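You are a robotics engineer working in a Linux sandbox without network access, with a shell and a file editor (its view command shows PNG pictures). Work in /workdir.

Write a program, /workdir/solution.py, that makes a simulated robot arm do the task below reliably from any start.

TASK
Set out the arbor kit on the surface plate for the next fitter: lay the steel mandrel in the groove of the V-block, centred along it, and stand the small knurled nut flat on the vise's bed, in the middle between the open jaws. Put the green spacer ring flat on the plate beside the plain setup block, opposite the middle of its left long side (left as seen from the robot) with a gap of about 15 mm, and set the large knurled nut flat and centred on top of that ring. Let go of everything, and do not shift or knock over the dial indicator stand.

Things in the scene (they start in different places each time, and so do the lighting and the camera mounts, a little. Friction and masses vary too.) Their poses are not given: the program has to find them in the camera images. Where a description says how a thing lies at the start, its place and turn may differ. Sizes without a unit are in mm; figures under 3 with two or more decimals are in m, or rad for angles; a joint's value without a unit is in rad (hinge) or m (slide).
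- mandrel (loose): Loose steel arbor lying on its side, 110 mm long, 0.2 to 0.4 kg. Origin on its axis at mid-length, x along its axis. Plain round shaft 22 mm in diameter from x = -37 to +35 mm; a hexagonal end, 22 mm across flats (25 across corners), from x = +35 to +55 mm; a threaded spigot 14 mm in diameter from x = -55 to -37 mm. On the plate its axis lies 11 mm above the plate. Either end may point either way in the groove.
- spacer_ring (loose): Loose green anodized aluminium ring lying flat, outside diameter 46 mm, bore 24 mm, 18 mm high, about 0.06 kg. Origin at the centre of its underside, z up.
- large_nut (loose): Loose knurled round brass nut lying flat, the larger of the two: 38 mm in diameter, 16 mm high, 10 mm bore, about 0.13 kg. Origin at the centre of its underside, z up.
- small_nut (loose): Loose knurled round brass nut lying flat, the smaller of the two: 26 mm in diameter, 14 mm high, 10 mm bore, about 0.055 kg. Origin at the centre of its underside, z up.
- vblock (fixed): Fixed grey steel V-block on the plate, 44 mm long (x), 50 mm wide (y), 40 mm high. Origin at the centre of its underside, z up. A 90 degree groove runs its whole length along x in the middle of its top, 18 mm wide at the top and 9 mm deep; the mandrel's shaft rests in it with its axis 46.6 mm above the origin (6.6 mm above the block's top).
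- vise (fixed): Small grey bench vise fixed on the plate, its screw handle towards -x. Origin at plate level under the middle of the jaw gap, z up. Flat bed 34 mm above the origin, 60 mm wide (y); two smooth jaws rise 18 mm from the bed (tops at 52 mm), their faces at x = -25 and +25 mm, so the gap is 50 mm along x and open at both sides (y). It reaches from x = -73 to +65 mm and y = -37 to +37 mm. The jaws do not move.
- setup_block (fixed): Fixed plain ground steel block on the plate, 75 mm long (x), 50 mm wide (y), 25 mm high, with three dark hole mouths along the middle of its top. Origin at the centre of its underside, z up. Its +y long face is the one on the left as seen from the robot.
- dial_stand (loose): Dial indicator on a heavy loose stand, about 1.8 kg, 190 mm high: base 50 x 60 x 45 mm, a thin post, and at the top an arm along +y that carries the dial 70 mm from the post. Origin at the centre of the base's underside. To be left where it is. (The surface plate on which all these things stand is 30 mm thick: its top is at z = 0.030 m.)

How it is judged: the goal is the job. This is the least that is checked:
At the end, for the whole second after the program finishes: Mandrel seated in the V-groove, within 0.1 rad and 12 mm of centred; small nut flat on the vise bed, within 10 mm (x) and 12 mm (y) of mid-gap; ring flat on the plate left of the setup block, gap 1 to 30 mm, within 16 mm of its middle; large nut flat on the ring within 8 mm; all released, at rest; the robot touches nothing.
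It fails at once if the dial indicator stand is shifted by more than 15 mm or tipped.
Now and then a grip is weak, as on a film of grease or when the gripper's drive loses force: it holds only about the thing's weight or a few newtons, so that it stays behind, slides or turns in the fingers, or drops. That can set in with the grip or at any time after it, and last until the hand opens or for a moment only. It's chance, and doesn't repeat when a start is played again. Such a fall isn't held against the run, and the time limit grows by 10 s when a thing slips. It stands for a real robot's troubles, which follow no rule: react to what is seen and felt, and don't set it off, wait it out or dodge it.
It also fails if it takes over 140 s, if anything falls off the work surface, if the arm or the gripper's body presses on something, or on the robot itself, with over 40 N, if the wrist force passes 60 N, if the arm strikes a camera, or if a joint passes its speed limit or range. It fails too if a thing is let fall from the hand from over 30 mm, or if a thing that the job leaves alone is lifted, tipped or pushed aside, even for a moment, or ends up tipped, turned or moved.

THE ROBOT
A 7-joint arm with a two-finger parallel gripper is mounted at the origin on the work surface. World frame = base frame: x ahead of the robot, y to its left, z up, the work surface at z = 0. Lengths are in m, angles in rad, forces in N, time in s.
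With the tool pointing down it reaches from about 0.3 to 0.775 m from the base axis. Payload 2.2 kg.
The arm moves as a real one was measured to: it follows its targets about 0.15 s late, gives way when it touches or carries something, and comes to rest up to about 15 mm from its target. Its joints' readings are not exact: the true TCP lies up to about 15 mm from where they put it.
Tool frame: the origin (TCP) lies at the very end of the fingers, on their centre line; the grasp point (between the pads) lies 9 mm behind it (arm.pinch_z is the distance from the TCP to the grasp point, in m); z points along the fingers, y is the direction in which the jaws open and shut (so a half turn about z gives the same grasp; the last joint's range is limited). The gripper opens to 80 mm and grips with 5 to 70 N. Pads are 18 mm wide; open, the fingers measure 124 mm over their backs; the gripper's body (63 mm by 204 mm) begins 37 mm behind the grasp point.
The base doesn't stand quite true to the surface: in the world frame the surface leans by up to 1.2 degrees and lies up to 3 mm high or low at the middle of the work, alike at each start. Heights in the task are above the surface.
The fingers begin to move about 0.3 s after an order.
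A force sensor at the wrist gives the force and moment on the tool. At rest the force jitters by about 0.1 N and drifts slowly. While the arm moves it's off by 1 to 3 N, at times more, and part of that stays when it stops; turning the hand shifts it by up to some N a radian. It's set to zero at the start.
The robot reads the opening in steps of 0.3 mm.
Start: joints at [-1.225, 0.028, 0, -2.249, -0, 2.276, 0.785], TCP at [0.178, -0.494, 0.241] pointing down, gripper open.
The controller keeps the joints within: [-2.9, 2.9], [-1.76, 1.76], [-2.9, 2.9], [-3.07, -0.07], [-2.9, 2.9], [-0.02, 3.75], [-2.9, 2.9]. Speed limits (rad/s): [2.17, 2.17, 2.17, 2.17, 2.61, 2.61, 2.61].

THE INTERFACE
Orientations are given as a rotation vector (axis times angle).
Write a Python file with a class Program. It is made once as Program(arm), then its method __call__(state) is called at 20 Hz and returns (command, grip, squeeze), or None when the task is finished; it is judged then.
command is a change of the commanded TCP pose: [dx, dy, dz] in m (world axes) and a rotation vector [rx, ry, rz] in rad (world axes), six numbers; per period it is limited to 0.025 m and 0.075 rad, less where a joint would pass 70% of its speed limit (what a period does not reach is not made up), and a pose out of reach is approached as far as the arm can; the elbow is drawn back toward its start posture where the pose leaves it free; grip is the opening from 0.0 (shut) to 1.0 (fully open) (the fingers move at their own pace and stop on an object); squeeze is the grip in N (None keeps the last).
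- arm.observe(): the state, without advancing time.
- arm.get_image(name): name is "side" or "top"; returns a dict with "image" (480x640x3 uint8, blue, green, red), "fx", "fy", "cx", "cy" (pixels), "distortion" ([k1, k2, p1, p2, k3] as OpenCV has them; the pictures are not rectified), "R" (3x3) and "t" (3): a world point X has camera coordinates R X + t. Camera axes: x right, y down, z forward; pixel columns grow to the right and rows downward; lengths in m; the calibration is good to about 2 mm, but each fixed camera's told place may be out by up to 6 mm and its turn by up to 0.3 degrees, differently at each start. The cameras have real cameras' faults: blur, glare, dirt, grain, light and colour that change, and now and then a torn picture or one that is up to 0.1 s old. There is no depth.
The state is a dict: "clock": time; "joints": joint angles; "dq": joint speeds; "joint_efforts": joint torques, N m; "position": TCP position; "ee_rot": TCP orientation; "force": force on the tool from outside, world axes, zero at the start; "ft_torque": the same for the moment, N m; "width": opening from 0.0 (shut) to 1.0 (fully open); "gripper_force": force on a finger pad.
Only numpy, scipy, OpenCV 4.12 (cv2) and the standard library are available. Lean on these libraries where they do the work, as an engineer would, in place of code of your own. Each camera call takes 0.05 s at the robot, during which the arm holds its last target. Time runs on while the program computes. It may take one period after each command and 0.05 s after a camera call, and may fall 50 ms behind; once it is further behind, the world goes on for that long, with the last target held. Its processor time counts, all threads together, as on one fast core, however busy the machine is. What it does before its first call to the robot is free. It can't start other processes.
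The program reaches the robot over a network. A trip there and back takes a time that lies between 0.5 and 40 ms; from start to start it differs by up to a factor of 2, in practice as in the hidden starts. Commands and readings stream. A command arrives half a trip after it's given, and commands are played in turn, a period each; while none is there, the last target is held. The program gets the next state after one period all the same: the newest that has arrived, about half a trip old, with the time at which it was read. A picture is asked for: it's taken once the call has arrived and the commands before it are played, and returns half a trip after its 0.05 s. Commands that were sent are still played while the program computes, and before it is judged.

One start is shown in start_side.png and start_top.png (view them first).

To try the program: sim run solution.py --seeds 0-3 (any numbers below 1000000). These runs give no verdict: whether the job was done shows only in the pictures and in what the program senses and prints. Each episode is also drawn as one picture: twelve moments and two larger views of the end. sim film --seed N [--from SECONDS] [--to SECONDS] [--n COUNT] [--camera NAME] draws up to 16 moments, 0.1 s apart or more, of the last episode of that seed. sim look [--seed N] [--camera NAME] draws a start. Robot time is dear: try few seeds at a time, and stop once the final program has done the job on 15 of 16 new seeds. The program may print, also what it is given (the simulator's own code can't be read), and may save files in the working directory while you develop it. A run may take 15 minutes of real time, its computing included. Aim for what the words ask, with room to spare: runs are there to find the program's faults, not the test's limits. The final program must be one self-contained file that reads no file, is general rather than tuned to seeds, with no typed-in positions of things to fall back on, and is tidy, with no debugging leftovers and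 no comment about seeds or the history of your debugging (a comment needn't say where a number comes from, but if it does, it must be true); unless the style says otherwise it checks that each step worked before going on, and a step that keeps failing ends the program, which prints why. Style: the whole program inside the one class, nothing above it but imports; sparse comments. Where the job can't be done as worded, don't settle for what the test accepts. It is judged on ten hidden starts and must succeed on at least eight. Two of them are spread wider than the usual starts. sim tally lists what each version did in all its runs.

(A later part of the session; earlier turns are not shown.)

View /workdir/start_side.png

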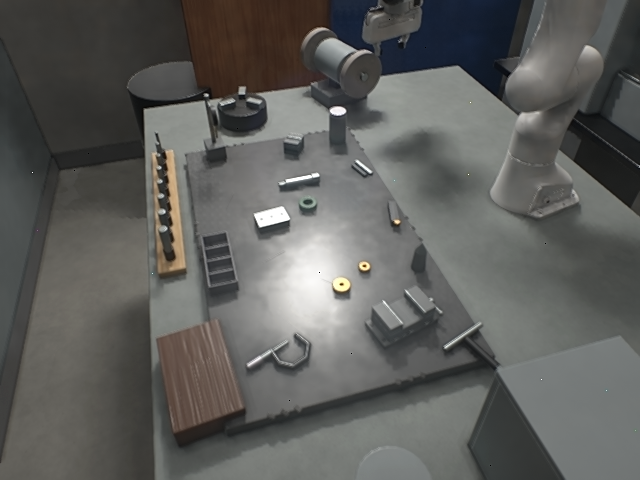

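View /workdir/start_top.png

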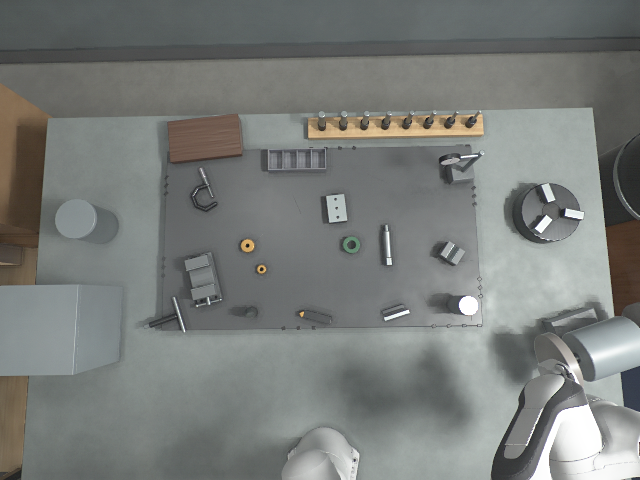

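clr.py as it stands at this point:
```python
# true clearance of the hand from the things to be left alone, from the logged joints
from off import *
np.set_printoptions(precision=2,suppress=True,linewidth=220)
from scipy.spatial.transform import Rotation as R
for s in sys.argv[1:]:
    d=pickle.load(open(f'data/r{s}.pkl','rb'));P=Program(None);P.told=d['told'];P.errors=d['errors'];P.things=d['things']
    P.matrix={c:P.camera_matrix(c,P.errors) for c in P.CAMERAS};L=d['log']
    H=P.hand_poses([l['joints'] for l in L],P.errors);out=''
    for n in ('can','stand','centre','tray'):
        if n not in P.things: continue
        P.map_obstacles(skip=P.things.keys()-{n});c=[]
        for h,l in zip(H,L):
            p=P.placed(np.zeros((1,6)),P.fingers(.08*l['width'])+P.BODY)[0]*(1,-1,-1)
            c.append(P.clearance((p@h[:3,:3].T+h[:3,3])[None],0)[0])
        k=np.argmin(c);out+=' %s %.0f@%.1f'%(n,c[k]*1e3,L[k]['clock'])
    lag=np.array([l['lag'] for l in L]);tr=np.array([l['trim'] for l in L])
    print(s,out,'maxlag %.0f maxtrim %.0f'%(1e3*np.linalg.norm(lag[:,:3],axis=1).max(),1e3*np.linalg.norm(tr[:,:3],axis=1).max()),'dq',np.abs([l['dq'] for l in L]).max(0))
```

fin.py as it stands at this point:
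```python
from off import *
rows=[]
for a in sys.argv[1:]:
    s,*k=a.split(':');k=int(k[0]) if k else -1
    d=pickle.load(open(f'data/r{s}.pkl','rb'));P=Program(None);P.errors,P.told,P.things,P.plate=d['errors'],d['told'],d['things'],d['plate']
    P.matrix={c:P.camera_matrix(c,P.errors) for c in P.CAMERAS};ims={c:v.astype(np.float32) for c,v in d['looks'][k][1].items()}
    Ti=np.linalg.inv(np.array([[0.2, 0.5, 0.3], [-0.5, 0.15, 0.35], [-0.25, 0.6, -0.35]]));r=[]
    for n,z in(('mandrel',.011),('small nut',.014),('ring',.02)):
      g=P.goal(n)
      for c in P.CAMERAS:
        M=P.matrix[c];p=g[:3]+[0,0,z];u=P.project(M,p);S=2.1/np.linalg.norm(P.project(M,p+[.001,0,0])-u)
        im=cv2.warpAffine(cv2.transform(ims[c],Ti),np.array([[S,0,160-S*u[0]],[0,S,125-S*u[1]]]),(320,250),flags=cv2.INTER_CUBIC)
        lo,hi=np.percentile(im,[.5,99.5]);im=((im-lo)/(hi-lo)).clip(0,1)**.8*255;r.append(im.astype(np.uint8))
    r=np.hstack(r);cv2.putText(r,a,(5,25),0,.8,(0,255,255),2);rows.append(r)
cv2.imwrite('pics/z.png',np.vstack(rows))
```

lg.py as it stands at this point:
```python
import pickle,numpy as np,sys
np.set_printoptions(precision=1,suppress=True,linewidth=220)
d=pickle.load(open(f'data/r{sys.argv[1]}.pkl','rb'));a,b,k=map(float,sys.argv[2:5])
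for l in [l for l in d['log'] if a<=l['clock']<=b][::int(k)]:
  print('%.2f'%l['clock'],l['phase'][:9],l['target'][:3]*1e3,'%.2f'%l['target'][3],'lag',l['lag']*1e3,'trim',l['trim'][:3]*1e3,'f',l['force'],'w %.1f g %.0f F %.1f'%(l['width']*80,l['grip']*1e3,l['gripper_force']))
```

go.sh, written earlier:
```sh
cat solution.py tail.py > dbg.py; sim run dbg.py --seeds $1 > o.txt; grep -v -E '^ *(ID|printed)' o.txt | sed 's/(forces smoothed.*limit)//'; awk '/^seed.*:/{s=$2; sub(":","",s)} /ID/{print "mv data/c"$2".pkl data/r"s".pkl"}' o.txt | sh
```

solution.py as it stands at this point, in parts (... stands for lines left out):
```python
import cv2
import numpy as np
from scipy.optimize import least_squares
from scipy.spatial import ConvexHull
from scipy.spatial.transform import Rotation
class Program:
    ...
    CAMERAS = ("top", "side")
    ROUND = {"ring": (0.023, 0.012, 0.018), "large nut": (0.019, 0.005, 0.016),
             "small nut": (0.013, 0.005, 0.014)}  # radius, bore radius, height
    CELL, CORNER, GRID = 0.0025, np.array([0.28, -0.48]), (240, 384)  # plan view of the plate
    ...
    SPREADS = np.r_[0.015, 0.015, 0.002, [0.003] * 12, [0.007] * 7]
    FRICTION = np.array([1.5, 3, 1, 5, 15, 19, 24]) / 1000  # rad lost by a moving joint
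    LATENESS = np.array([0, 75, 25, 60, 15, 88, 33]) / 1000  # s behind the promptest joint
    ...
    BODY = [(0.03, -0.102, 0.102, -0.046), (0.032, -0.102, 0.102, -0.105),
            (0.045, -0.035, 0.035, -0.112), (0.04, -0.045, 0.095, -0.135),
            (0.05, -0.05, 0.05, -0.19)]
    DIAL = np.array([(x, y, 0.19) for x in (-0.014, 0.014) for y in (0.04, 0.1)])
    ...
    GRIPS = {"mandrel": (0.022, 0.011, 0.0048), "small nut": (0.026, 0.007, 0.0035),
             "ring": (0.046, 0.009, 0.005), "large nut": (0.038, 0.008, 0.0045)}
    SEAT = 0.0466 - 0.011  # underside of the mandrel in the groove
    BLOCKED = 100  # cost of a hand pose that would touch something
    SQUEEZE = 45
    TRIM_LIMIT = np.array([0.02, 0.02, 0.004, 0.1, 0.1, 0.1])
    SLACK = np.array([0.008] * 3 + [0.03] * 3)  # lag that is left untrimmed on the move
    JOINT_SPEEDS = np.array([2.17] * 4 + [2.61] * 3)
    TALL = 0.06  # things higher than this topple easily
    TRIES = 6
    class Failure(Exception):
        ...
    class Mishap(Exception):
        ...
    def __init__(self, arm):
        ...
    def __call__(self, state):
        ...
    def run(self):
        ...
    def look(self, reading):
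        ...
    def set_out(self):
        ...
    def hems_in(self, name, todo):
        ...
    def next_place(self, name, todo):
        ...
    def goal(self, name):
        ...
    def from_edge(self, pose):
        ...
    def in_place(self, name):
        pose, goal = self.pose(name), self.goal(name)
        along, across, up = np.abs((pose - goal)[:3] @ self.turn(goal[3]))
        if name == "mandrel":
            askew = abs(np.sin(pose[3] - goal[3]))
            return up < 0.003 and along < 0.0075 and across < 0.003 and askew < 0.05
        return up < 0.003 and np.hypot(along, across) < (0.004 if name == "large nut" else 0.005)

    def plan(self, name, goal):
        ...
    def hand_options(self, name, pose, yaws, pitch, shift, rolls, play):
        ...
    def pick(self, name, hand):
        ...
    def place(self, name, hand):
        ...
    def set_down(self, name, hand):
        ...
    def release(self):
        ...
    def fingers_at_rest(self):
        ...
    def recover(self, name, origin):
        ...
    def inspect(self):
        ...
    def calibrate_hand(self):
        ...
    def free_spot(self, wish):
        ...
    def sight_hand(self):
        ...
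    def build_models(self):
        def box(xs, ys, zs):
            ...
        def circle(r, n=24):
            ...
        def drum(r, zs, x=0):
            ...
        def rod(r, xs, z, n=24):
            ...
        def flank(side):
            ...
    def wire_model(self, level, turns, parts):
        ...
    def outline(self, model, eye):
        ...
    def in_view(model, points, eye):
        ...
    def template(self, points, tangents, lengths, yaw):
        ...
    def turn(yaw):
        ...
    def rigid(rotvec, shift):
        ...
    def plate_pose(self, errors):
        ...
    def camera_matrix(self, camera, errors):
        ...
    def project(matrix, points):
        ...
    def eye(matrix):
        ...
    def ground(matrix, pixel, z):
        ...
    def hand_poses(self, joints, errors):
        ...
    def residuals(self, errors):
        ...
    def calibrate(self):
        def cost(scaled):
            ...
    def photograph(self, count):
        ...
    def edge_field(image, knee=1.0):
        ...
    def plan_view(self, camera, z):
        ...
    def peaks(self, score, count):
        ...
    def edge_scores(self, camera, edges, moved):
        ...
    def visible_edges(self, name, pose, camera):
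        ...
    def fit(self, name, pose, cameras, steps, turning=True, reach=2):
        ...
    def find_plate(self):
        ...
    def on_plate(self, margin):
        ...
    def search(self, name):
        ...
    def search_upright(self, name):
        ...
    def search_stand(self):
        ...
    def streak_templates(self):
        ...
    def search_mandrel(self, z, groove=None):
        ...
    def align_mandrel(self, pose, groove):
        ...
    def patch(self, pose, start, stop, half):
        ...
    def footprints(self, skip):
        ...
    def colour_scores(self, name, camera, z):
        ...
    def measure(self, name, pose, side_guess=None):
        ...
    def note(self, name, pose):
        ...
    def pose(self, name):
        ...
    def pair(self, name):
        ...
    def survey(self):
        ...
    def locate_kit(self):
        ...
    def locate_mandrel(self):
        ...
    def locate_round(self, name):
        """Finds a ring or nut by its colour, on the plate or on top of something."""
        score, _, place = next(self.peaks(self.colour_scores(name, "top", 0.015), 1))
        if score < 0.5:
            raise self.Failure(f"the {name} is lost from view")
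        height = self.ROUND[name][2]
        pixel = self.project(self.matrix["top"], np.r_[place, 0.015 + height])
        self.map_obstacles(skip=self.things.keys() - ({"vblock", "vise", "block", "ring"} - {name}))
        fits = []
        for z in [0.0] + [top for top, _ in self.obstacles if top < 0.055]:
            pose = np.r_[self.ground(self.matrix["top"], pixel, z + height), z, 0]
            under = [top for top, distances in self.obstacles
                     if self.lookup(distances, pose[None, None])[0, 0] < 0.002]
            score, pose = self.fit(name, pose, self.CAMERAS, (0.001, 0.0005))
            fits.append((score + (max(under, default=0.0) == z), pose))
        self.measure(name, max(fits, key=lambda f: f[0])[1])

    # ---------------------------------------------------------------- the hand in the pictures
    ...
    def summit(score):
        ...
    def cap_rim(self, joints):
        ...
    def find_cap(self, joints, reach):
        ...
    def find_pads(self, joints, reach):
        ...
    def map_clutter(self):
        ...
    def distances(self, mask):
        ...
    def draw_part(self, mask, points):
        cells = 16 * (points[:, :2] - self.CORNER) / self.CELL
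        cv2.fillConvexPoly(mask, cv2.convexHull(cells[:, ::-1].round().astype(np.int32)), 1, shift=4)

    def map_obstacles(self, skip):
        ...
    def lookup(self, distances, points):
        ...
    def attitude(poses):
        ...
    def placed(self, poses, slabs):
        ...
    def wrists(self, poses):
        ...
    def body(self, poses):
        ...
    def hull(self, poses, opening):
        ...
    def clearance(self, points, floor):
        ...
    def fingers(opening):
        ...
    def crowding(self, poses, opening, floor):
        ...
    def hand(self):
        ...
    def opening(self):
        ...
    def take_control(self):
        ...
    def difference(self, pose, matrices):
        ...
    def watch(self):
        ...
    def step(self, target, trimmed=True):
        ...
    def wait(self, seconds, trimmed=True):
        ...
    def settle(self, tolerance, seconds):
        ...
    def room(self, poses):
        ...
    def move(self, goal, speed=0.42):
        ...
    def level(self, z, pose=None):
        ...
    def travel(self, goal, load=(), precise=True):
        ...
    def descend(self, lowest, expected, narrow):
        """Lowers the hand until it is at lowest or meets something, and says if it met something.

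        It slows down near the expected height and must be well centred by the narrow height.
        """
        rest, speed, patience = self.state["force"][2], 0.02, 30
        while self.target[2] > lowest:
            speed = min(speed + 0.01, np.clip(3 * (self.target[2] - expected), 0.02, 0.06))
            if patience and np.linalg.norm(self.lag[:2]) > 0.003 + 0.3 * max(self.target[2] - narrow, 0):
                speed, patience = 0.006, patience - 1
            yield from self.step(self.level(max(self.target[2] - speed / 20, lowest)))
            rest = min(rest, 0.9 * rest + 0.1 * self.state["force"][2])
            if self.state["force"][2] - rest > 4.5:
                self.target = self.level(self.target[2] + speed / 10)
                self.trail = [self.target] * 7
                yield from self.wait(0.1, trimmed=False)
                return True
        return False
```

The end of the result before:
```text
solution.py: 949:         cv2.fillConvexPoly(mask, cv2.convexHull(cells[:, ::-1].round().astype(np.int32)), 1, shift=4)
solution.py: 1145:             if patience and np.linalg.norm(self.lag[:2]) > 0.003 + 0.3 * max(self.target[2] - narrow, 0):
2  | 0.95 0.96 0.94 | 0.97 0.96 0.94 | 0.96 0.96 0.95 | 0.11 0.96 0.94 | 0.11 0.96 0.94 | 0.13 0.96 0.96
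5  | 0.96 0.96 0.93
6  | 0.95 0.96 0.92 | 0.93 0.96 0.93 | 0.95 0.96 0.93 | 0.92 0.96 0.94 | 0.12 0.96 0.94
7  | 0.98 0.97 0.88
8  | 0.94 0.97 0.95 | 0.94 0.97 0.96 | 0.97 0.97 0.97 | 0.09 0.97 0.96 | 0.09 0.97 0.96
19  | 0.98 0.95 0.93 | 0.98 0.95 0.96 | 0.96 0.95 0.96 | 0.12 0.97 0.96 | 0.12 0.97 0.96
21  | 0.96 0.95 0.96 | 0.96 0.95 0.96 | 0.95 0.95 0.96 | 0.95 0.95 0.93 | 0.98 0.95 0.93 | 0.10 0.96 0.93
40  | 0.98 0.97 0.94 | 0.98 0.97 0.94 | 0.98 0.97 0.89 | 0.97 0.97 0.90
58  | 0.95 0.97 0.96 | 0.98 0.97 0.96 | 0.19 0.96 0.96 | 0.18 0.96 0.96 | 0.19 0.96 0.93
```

```bash
cd /workdir && export OMP_NUM_THREADS=1 OPENBLAS_NUM_THREADS=1 && cat > e4.py <<'E'
exec(open('ed.py').read())
rep('''        cv2.fillConvexPoly(mask, cv2.convexHull(cells[:, ::-1].round().astype(np.int32)), 1, shift=4)''','''        cv2.fillConvexPoly(mask, cv2.convexHull(np.int32(cells[:, ::-1].round())), 1, shift=4)''')
rep('''            if patience and np.linalg.norm(self.lag[:2]) > 0.003 + 0.3 * max(self.target[2] - narrow, 0):''','''            funnel = 0.003 + 0.3 * max(self.target[2] - narrow, 0)
            if patience and np.linalg.norm(self.lag[:2]) > funnel:''')
rep('''        score, _, place = next(self.peaks(self.colour_scores(name, "top", 0.015), 1))
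        if score < 0.5:''','''        likeness, _, place = next(self.peaks(self.colour_scores(name, "top", 0.015), 1))
        if likeness < 0.5:''')
rep('''        self.measure(name, max(fits, key=lambda f: f[0])[1])
''','''        self.measure(name, max(fits, key=lambda f: f[0])[1])
        self.things[name]["tipped"] = likeness < 0.7
''')
rep('''        return up < 0.003 and np.hypot(along, across) < (0.004 if name == "large nut" else 0.005)''','''        return (up < 0.003 and np.hypot(along, across) < (0.004 if name == "large nut" else 0.005)
                and not self.things[name].get("tipped"))''')
save()
E
python3 e4.py; sh go.sh 40,35,32,1; python3 clr.py 40 35 32 1; sim tally | tail -2; python3 fin.py 40 35 32 1
```

```text
seed 40: ran (85.51 s, 4.49 s of it while the program computed)
  peaks : {'wrist_N': 10.42, 'joint_speed': 0.55}
    20.1 cal n 9 res 2.2 [-20.23   0.35   1.15  -2.51  10.04   7.89  -5.7   12.17   8.42]
    25.1 picked small nut [0.48 0.01 0.   0.15 0.   0.  ] lag [ 1.01 -0.05  0.87] w 22.9 F 45
    28.8   release [-0.04  0.    0.  ] err [1.5  0.95 0.51] f [-1.66 -0.67  6.67] F 45
    31.7   seen  small nut [2.2 1.4 0. ] jaw [-0.05 -1.  ] -0.1
    37.6 picked ring [ 0.47 -0.12  0.    0.45  0.    0.  ] lag [ 1.42 -0.16  1.34] w 44.8 F 45
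    41.9   release [0.9 0.  0. ] err [ 1.46  0.01 -4.2 ] f [-0.56  0.06  6.62] F 9
    46.2   seen  small nut [2.2 1.4 0. ] ring [-0.5 -1.7  0. ] jaw [ 0.78 -0.62] -1.4
    55.5 picked large nut [ 0.65 -0.25  0.    0.   -0.15  0.  ] lag [ 0.94 -0.39  0.87] w 35.9 F 45
    63.9   release [ 0.75 -0.15  0.  ] err [ 1.17  0.16 -1.19] f [-1.72 -0.26  5.91] F 45
    68.0   seen  small nut [2.3 1.3 0. ] ring [-0.5 -1.7  0. ] large nut [2.  1.6 0. ] jaw [ 0.68 -0.73] -0.4
    73.5 picked mandrel [0.57 0.12 0.01 1.96 0.   0.  ] lag [ 0.54 -0.07  0.44] w 21.0 F 44
    79.2   release [2.07 0.   0.  ] err [-0.42  0.07 -0.2 ] f [-2.67 -0.09  3.32] F 44
    82.9   seen  mandrel [ 2.2 -0.   0. ] 0.00 small nut [2.2 1.4 0. ] ring [-0.5 -1.7  0. ] large nut [2.1 1.6 0. ]
    The kit is set out.
seed 35: ran (83.04 s, 4.09 s of it while the program computed)
  peaks : {'wrist_N': 14.25, 'joint_speed': 0.49}
    18.6 cal n 9 res 2.3 [-20.13  -0.62   2.22  -2.19  11.11   9.47   0.25  16.57   4.06]
    23.6 picked large nut [ 0.59 -0.16  0.    1.2   0.    0.  ] lag [ 0.25 -0.61 -0.4 ] w 35.3 F 45
    26.7   release [1.2 0.  0. ] err [ 0.79 -0.27  0.24] f [-0.85  0.61  5.83] F 45
    29.9   seen 
    34.5 picked ring [ 0.54 -0.09  0.    0.75  0.    0.  ] lag [0.26 0.36 0.41] w 44.2 F 45
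    37.8   release [1.05 0.   0.  ] err [ 0.76 -0.39 -0.4 ] f [-1.06  0.94  6.97] F 45
    41.6   seen  ring [-0.9 -0.9  0. ] jaw [ 0.86 -0.5 ] -0.3
    47.0 picked large nut [ 0.47 -0.18  0.    0.75  0.    0.  ] lag [ 0.2   0.37 -0.5 ] w 35.3 F 45
    50.1   release [1.05 0.   0.  ] err [ 0.69 -0.51  0.66] f [-0.62  0.55  2.99] F 45
    53.9   seen  ring [-0.9 -0.9  0. ] large nut [0.8 0.4 0. ] jaw [ 0.87 -0.5 ] -0.4
    59.8 picked small nut [0.55 0.2  0.   1.2  0.   0.  ] lag [0.22 0.14 0.01] w 23.5 F 34
    64.0   release [0.33 0.   0.  ] err [ 1.97  1.35 -3.81] f [-0.11  0.14  9.48] F 29
    67.1   seen  small nut [ 3.1 -0.4  0. ] ring [-0.9 -0.9  0. ] large nut [1.1 0.9 0. ] jaw [ 0.32 -0.95] 1.0
    73.7 picked mandrel [0.52 0.02 0.01 2.22 0.   0.  ] lag [2.49 0.04 1.2 ] w 21.0 F 45
    77.3   release [1.07 0.   0.  ] err [ 0.53  0.05 -1.14] f [-4.13  0.8   5.5 ] F 44
    80.7   seen  mandrel [-3.7  0.   0. ] 0.00 small nut [ 2.8 -0.2  0. ] ring [-0.9 -0.9  0. ] large nut [0.7 0.3 0. ]
    The kit is set out.
seed 32: ran (80.83 s, 4.17 s of it while the program computed)
  peaks : {'wrist_N': 10.37, 'joint_speed': 0.55}
    21.1 cal n 9 res 1.8 [-20.19   0.2    2.09   0.56   9.08   6.88  -3.34  11.96   4.14]
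    26.9 picked small nut [ 0.56 -0.21  0.    2.1   0.    0.  ] lag [ 1.24 -0.66  0.63] w 22.6 F 45
    31.1   release [3.28 0.   0.  ] err [ 2.19  0.51 -0.97] f [-1.19  0.34  7.16] F 45
    36.7   seen  small nut [3.8 1.  0. ] jaw [-0.13  0.99] 0.9
    42.1 picked mandrel [0.63 0.31 0.01 1.08 0.   0.1 ] lag [0.81 0.22 0.19] w 21.0 F 45
    46.1   release [-0.43  0.    0.  ] err [-1.41 -0.14  2.73] f [0.64 0.87 0.27] F 45
    49.2   seen  mandrel [0.6 0.  0. ] 0.00 small nut [3.8 1.  0. ]
    54.6 picked ring [ 0.51  0.17  0.   -0.75  0.    0.  ] lag [ 0.31  0.26 -0.29] w 45.2 F 45
    60.6   release [-1.2  0.   0. ] err [-1.02  0.54  0.5 ] f [-0.92  0.87  6.04] F 45
    64.6   seen  mandrel [0.6 0.  0. ] 0.00 small nut [3.8 1.  0. ] ring [-1.2  0.3  0. ] jaw [-0.93 -0.37] 0.3
    69.5 picked large nut [ 0.51 -0.16  0.   -1.2   0.    0.  ] lag [-0.12  0.31  0.3 ] w 34.3 F 45
    74.5   release [-1.2  0.   0. ] err [-0.46  0.23 -0.18] f [-1.11  0.46  5.03] F 45
    78.4   seen  mandrel [0.6 0.  0. ] 0.00 small nut [3.8 1.  0. ] ring [-1.2  0.3  0. ] large nut [-0.8  0.1  0. ] jaw [-0.93 -0.36] 0.3
    The kit is set out.
seed 1: ran (80.34 s, 4.77 s of it while the program computed)
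  peaks : {'wrist_N': 14.27, 'joint_speed': 0.5}
    19.6 cal n 9 res 3.6 [-21.01   5.6    0.69  -2.25  11.63   7.98  -4.23  14.19   7.7 ]
    24.3 picked small nut [0.52 0.03 0.   0.   0.   0.  ] lag [ 1.29 -0.06  1.13] w 23.2 F 45
    27.9   release [-0.08  0.    0.  ] err [ 1.39  0.29 -0.72] f [-0.76  0.74  6.54] F 45
    31.7   seen  small nut [2.7 0.3 0. ] jaw [-0.08 -1.  ] 0.1
    37.9 picked mandrel [ 0.43 -0.07  0.01  1.43  0.    0.  ] lag [-0.3   0.02  0.02] w 21.0 F 45
    42.7   release [1.06 0.   0.  ] err [-0.41  0.91 -0.13] f [-3.07  2.51  3.06] F 45
    45.8   seen  mandrel [ 1.3 -0.   0. ] 0.00 small nut [2.7 0.4 0. ]
    51.8 picked ring [0.62 0.17 0.   1.5  0.   0.  ] lag [ 0.07  0.12 -0.48] w 44.8 F 45
    55.5   release [1.95 0.   0.  ] err [0.09 0.38 0.09] f [-1.66 -0.29  7.12] F 45
    59.4   seen  mandrel [-0.1 -0.   0. ] 0.00 small nut [2.7 0.4 0. ] ring [-1.5  0.1  0. ] jaw [0.93 0.37] -1.6
    67.6 picked large nut [ 0.63 -0.21  0.    2.55  0.15  0.  ] lag [ 0.25 -0.02  0.1 ] w 35.0 F 45
    73.9   release [1.95 0.15 0.  ] err [-0.97 -0.72 -0.4 ] f [-1.44  0.17  5.96] F 45
    77.7   seen  mandrel [-0.1 -0.   0. ] 0.00 small nut [2.7 0.4 0. ] ring [-1.5  0.1  0. ] large nut [-0.2 -1.1  0. ] jaw [0.93 0.37] 0.6
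    The kit is set out.
seed 1 drawn, picture: /workdir/pics/film_83_1.png
seed 32 drawn, picture: /workdir/pics/film_83_32.png
seed 35 drawn, picture: /workdir/pics/film_83_35.png
seed 40 drawn, picture: /workdir/pics/film_83_40.png
4 run
40  can 71@5.3 stand 2@56.5 centre 30@29.4 tray 4@43.3 maxlag 14 maxtrim 10 dq [0.66 1.04 0.7  1.19 0.37 0.89 1.3 ]
35  can 60@9.7 stand 31@39.7 centre 33@17.9 tray 51@14.8 maxlag 14 maxtrim 9 dq [0.64 1.06 0.56 1.07 0.38 0.56 1.29]
32  can 65@10.0 stand 22@62.6 centre 37@53.6 tray 35@15.9 maxlag 18 maxtrim 9 dq [0.66 1.2  0.52 1.13 0.28 0.6  1.28]
1  can 40@45.2 stand 21@68.4 centre 35@21.2 tray 46@52.2 maxlag 17 maxtrim 10 dq [0.62 1.   0.51 1.09 0.33 0.75 1.32]
version 9, dbg.py: 4 runs, on seeds 1,32,35,40; peak wrist force 14 N, highest fall 0 mm, largest shift of a thing to be left alone 0 mm
The program as it stands hasn't run.
```

View /workdir/pics/z.png

```bash
cd /workdir && python3 lg.py 40 53 58 3;  python3 lg.py 40 38 42.2 4
```

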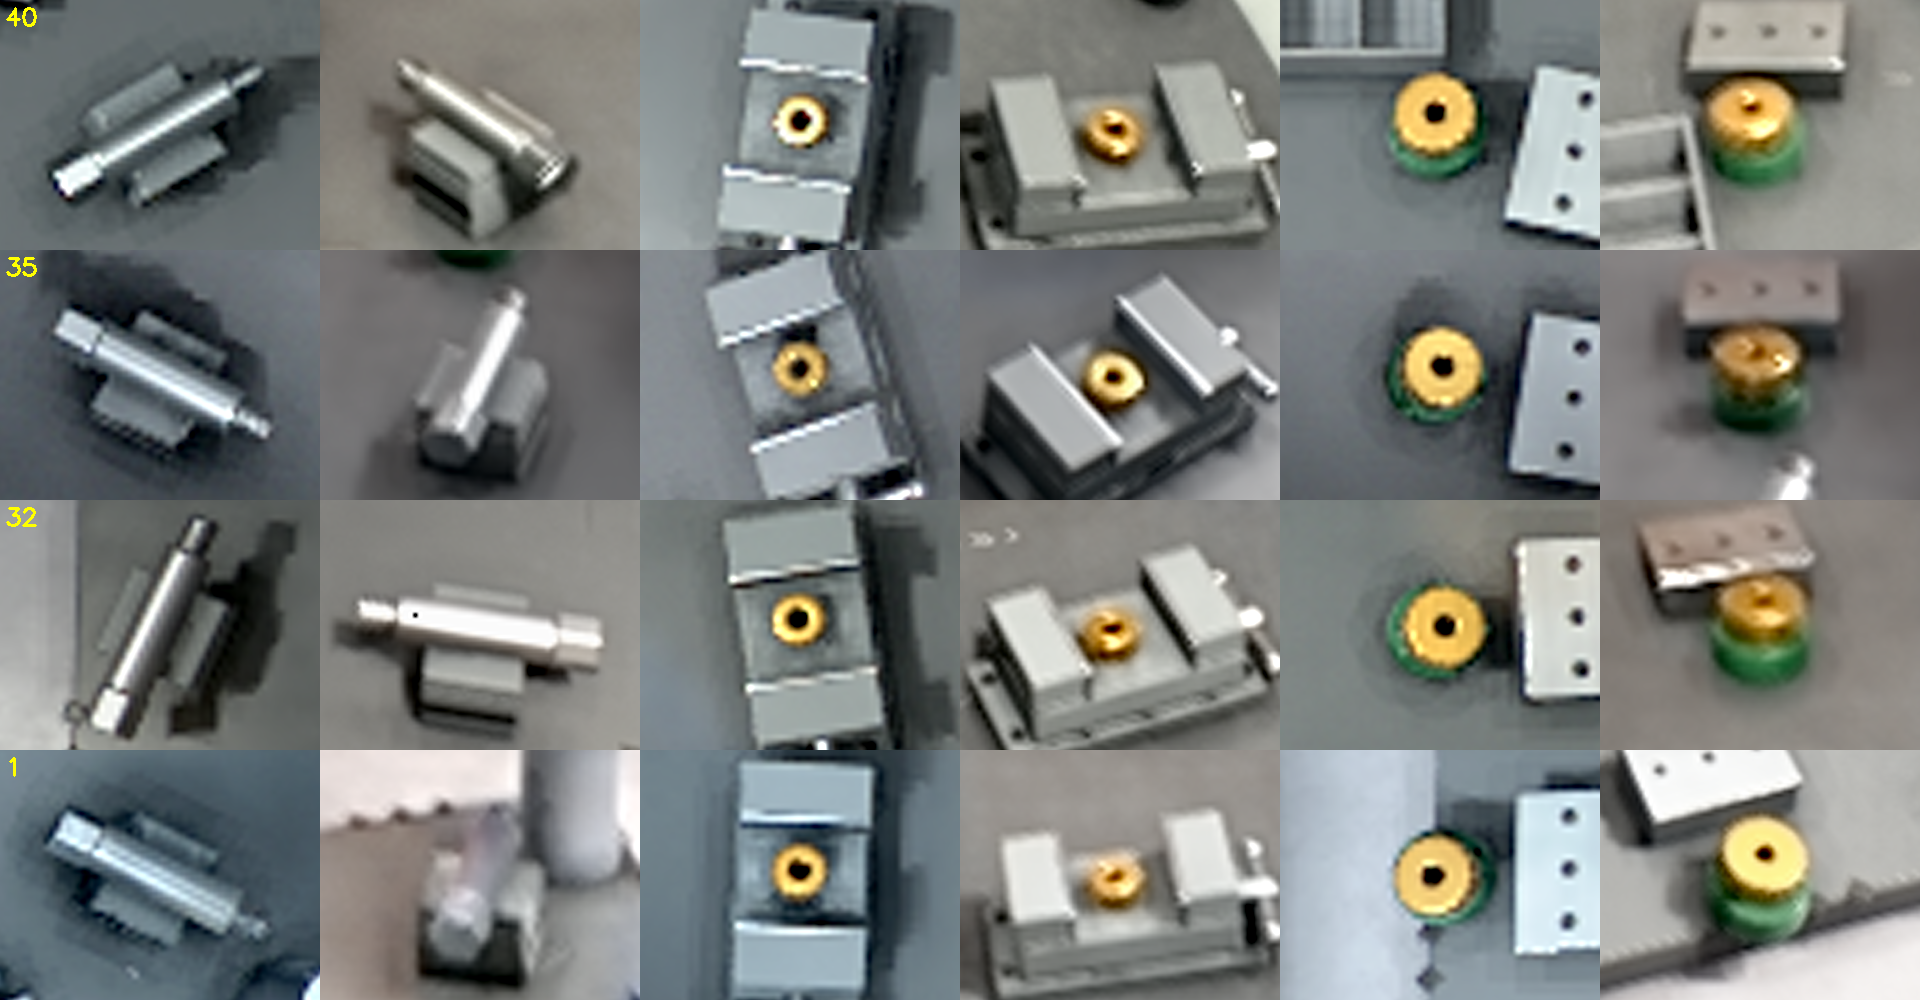

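```text
53.00 pick larg [ 647.4 -254.4   49.4] 0.00 lag [ 1.2 -0.4 -0.6  2.8  3.8  2. ] trim [ 0.1 -1.   1.7] f [-0.4 -0.2 -0. ] w 62.0 g 62 F 0.0
53.15 pick larg [ 647.4 -254.4   44.4] 0.00 lag [ 1.5 -0.6 -1.4  2.2  2.5  2.4] trim [ 0.7 -1.2  1.7] f [-0.7 -0.  -0.3] w 62.0 g 62 F 0.0
53.30 pick larg [ 647.4 -254.4   41.3] 0.00 lag [ 1.  -0.4 -2.1  1.5  1.2  2.8] trim [ 1.2 -1.4  1.2] f [-0.6 -0.2 -0.1] w 62.0 g 62 F 0.0
53.45 pick larg [ 647.4 -254.4   40. ] 0.00 lag [ 0.6 -0.3 -2.3  0.6 -0.6  2.9] trim [ 1.5 -1.5  0.4] f [-0.6 -0.2  0.5] w 62.0 g 62 F 0.0
53.60 pick larg [ 647.4 -254.4   36.5] 0.00 lag [ 0.8 -0.4 -1.4 -0.7 -3.4  2.9] trim [ 1.7 -1.7 -0.2] f [-0.2 -0.4  0.1] w 62.0 g 62 F 0.0
53.75 pick larg [ 647.4 -254.4   28. ] 0.00 lag [ 0.5 -0.3 -1.3 -0.3 -2.7  2. ] trim [ 2.1 -1.9 -0.4] f [-0.4 -0.2  0.5] w 62.0 g 62 F 0.0
53.90 pick larg [ 647.4 -254.4   19.4] 0.00 lag [-0.2  0.1 -2.   1.8  0.3 -1.6] trim [ 2.1 -1.8 -0.4] f [-0.2 -0.5  0.5] w 62.0 g 62 F 0.0
54.05 pick larg [ 647.4 -254.4   13.8] 0.00 lag [-0.1  0.3  0.6  2.4  0.9 -3. ] trim [ 2.  -1.7 -0.4] f [-0.2  0.2  0.2] w 62.0 g 62 F 0.0
54.20 pick larg [ 647.4 -254.4   10.3] 0.00 lag [-0.9  0.5  1.4  2.6  1.7 -2.4] trim [ 1.8 -1.6 -0.2] f [-0.2  0.1 -0.3] w 62.0 g 62 F 0.0
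54.35 pick larg [ 647.4 -254.4    7.3] 0.00 lag [-1.3  0.7 -0.2  2.2  1.  -2.2] trim [ 1.3 -1.3 -0.1] f [-0.2 -0.  -0.1] w 62.0 g 62 F 0.0
54.50 pick larg [ 647.4 -254.4    4.8] 0.00 lag [-0.8  0.4 -1.5  1.3 -0.9 -2.2] trim [ 0.8 -1.1 -0.5] f [ 0.  -0.3  0.2] w 62.0 g 62 F 0.0
54.65 pick larg [ 647.4 -254.4    4.8] 0.00 lag [-0.1  0.  -1.6  0.6 -2.7 -2.2] trim [ 0.7 -1.  -1.1] f [-0.  -0.1 -0.4] w 62.0 g 62 F 0.0
54.80 pick larg [ 647.4 -254.4    4.8] 0.00 lag [ 1.  -0.5  0.8 -1.  -6.4 -2.3] trim [ 1.  -1.1 -1.1] f [-0.2 -0.2 -0.1] w 62.0 g 0 F 0.0
54.95 pick larg [ 647.4 -254.4    4.8] 0.00 lag [ 1.1 -0.5  1.1 -1.2 -6.8 -2.2] trim [ 1.5 -1.4 -0.7] f [-0.2 -0.4  0.1] w 62.0 g 0 F 0.0
55.10 pick larg [ 647.4 -254.4    4.8] 0.00 lag [ 1.1 -0.5  1.1 -1.2 -6.8 -2.3] trim [ 1.9 -1.6 -0.3] f [-0.1 -0.4  0.1] w 61.4 g 0 F 0.0
55.25 pick larg [ 647.4 -254.4    4.8] 0.00 lag [ 1.1 -0.5  1.1 -1.2 -6.7 -2.2] trim [ 2.1 -1.7 -0.2] f [-0.2 -0.4  0.2] w 49.0 g 0 F 0.0
55.40 pick larg [ 647.4 -254.4    4.8] 0.00 lag [ 0.9 -0.4  0.9 -1.  -6.3 -2.2] trim [ 2.1 -1.7 -0.2] f [-0.  -0.4 -0.3] w 35.9 g 0 F 45.0
55.55 place lar [ 647.4 -254.4    5.5] 0.00 lag [ 0.9 -0.4  0.9 -1.  -6.4 -2.2] trim [ 2.2 -1.7 -0.1] f [-0.1 -0.4 -0.3] w 35.9 g 0 F 45.0
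55.70 place lar [ 647.4 -254.4   10.5] 0.00 lag [ 0.9 -0.4  0.9 -1.  -6.4 -2.2] trim [ 2.6 -1.9  0.2] f [-0.1 -0.4 -0.3] w 35.9 g 0 F 45.0
55.85 place lar [ 647.4 -254.4   11.2] 0.00 lag [ 0.8 -0.3  5.  -0.9 -6.1 -2.2] trim [ 3.  -2.   1.2] f [-0.2 -0.3 -1.3] w 35.9 g 0 F 45.0
56.00 place lar [ 647.4 -254.4   13.1] 0.00 lag [-1.1  0.5  4.9  0.8 -1.9 -2. ] trim [ 2.9 -2.   2.7] f [-0.3 -0.5 -1.1] w 35.9 g 0 F 45.0
56.15 place lar [ 647.4 -254.4   16.6] 0.00 lag [-2.2  1.1  4.1  2.2  1.4 -1.8] trim [ 2.1 -1.6  4.1] f [-0.2 -0.2 -0.9] w 35.9 g 0 F 45.0
56.30 place lar [ 647.4 -254.4   21.6] 0.00 lag [-3.5  1.7  3.8  4.1  5.8 -1.8] trim [ 0.8 -1.   5.5] f [ 0.  -0.3 -1.6] w 35.9 g 0 F 45.0
56.45 place lar [ 647.4 -254.4   28. ] 0.00 lag [-5.   2.4  2.4  6.  10.1 -1.8] trim [-1.1 -0.1  5.9] f [ 0.  -0.1 -1.2] w 35.9 g 0 F 45.0
56.60 place lar [ 647.4 -254.4   35.8] 0.00 lag [-4.7  2.4  0.9  5.4  8.2 -2.5] trim [-3.2  1.   5.9] f [-0.1 -0.5 -1.1] w 35.9 g 0 F 45.0
56.75 place lar [ 647.4 -254.4   44.9] 0.00 lag [-2.8  1.7  0.2  4.1  4.4 -3.4] trim [-4.7  1.8  5.9] f [-0.4 -0.  -1.6] w 35.9 g 0 F 45.0
56.90 place lar [ 647.4 -254.4   55.1] 0.00 lag [-0.8  1.  -0.4  3.1  1.3 -4.3] trim [-5.3  2.3  5.9] f [-0.6 -0.4 -2.3] w 35.9 g 0 F 45.0
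57.05 place lar [ 647.4 -254.4   66.3] 0.00 lag [ 0.5  0.6 -1.2  2.7 -0.5 -5.2] trim [-5.2  2.6  5.9] f [ 0.2 -0.5 -1.7] w 35.9 g 0 F 45.0
57.20 place lar [ 647.4 -254.4   78.2] 0.00 lag [ 1.1  0.5 -1.9  2.6 -1.4 -6. ] trim [-4.8  2.8  5.9] f [ 0.  -0.6 -1.5] w 35.9 g 0 F 45.0
57.35 place lar [ 647.4 -254.4   90.8] 0.00 lag [ 0.8  0.6 -2.7  2.8 -1.4 -7.2] trim [-4.4  3.1  5.9] f [ 0.2 -0.3 -1.2] w 35.9 g 0 F 45.0
57.50 place lar [ 647.4 -254.4  103.8] 0.00 lag [ 0.2  0.5 -3.5  3.4 -0.4 -8.7] trim [-4.3  3.3  5.9] f [ 0.5 -1.  -1.8] w 35.9 g 0 F 45.0
57.65 place lar [ 647.4 -254.4  117.1] 0.00 lag [-0.3  0.5 -4.9  4.4  1.9 -8.9] trim [-4.3  3.5  5.9] f [-0.  -0.3 -0.9] w 35.9 g 0 F 45.0
57.80 place lar [ 647.4 -254.4  130.4] 0.00 lag [-0.5  0.5 -6.5  5.1  4.1 -6.8] trim [-4.5  3.7  5.9] f [-0.5 -0.5 -1.4] w 35.9 g 0 F 45.0
57.95 place lar [ 647.4 -254.4  143.5] 0.00 lag [ 0.1  0.2 -7.4  4.9  4.2 -4.3] trim [-4.6  3.8  5.9] f [-0.2 -0.5 -1.5] w 35.9 g 0 F 45.0
38.01 place rin [ 470.7 -116.5   37.9] 0.45 lag [-0.4 -0.2  5.7  4.5 -0.8  0.6] trim [ 1.9 -0.5  0.5] f [-0.3  0.1 -1.1] w 44.8 g 0 F 45.0
38.21 place rin [ 470.7 -116.5   66.5] 0.45 lag [-5.2 -0.7  6.7 -0.9  1.7  6.9] trim [ 0.3 -0.8  0.5] f [-0.7  0.2 -1.9] w 44.8 g 0 F 45.0
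38.41 place rin [ 475.8 -114.6   69. ] 0.46 lag [-6.3 -0.4 -3.6 -6.9  3.1  5.7] trim [-3.6 -1.1  0.5] f [ 0.4 -0.8  0.9] w 44.8 g 0 F 45.0
38.61 place rin [ 513.7 -100.    69. ] 0.53 lag [ 4.4 -0.1 -1.6 -7.7 -3.4  7.8] trim [-4.3 -1.2  0.1] f [-1.5 -1.1 -0.6] w 44.8 g 0 F 45.0
38.81 place rin [576.  -76.2  69. ] 0.63 lag [ 9.5 -2.  -1.8 -6.5  8.1 14.8] trim [-3.7 -1.2  0.1] f [-2.1 -1.  -0.2] w 44.8 g 0 F 45.0
39.01 place rin [631.3 -55.1  69. ] 0.73 lag [ 7.1 -3.4 -2.8 -4.5  7.9  7. ] trim [-3.6 -1.2  0.1] f [ 1.2 -0.8  0.4] w 44.8 g 0 F 45.0
39.21 place rin [676.1 -37.9  69. ] 0.81 lag [ 6.7 -4.   4.  -4.8  1.5  3.7] trim [-3.6 -1.2  0.1] f [ 0.8  0.1 -0.8] w 44.8 g 0 F 45.0
39.41 place rin [712.1 -24.1  69. ] 0.87 lag [ 8.6 -2.   5.1 -4.  -1.2  1.7] trim [-3.5 -1.2  0.1] f [-0.4  0.  -0.7] w 44.8 g 0 F 45.0
39.61 place rin [727.5 -18.3  69. ] 0.90 lag [10.2 -1.2  4.3 -3.2 -2.7  0.1] trim [-2.6 -1.2  0.1] f [ 0.2 -0.4 -1. ] w 44.8 g 0 F 45.0
39.81 place rin [727.5 -18.3  69. ] 0.90 lag [ 5.3 -1.1  4.8 -2.4  6.5  1.3] trim [-0.4 -1.5  1. ] f [ 0.1  0.3 -1. ] w 44.8 g 0 F 45.0
40.01 place rin [727.5 -18.3  51.3] 0.90 lag [ 0.8 -0.3  0.9 -2.1 16.8  2.3] trim [ 0.9 -1.7  1.9] f [-0.3 -0.3 -0.1] w 44.8 g 0 F 45.0
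40.21 place rin [727.5 -18.3  32.7] 0.90 lag [ 2.7  0.8 -2.4 -1.1  3.1  3.6] trim [ 1.6 -1.6  1.9] f [-0.3  0.3  0.9] w 44.8 g 0 F 45.0
40.41 place rin [727.5 -18.3  26.7] 0.90 lag [ 2.2  1.2  5.7 -1.  -6.6  4.3] trim [ 3.3 -0.9  1.9] f [-0.2 -0.5 -2.5] w 44.8 g 0 F 45.0
40.61 place rin [727.5 -18.3  15.7] 0.90 lag [-3.1  1.4 -2.1 -0.9  3.5  4.6] trim [ 2.5 -0.2  1.9] f [ 0.2 -0.4  0.5] w 44.8 g 0 F 45.0
40.81 place rin [727.5 -18.3  13. ] 0.90 lag [-0.1  0.9 -1.3 -1.4 -6.8  4.2] trim [1.7 0.5 1.4] f [-0.5  0.2 -1.2] w 44.8 g 0 F 45.0
41.01 place rin [727.5 -18.3   8. ] 0.90 lag [ 0.  -0.1 -0.4 -1.6 -6.3  2.9] trim [2.  0.6 1.8] f [ 0.1  0.1 -0.3] w 44.8 g 0 F 45.0
41.21 place rin [727.5 -18.3   4. ] 0.90 lag [-0.4 -0.6 -2.4 -1.7 -2.6  2.2] trim [1.8 0.3 0.7] f [ 0.1 -0.4 -0.6] w 44.8 g 0 F 45.0
41.41 place rin [727.5 -18.3  -0. ] 0.90 lag [-0.  -0.8 -0.8 -2.  -1.5  2.1] trim [ 1.7 -0.1 -0. ] f [-0.3 -0.3 -0.3] w 44.5 g 0 F 8.2
41.61 place rin [727.5 -18.3  -4. ] 0.90 lag [-0.1 -0.9 -1.1 -2.1  0.3  2.1] trim [ 1.7 -0.6 -0.3] f [-0.1 -0.   0.6] w 44.5 g 0 F 8.2
41.81 place rin [727.5 -18.3  -5. ] 0.90 lag [-1.1 -0.2 -4.9 -1.3  3.7  2.7] trim [ 1.5 -0.9 -1.1] f [-0.6 -0.   4.4] w 44.5 g 0 F 8.5
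42.01 place rin [727.5 -18.3  -5. ] 0.90 lag [-1.5  0.  -4.8 -1.1  4.4  2.9] trim [ 1.5 -0.9 -1.1] f [-0.3 -0.1  5.9] w 44.5 g 63 F 8.2
```

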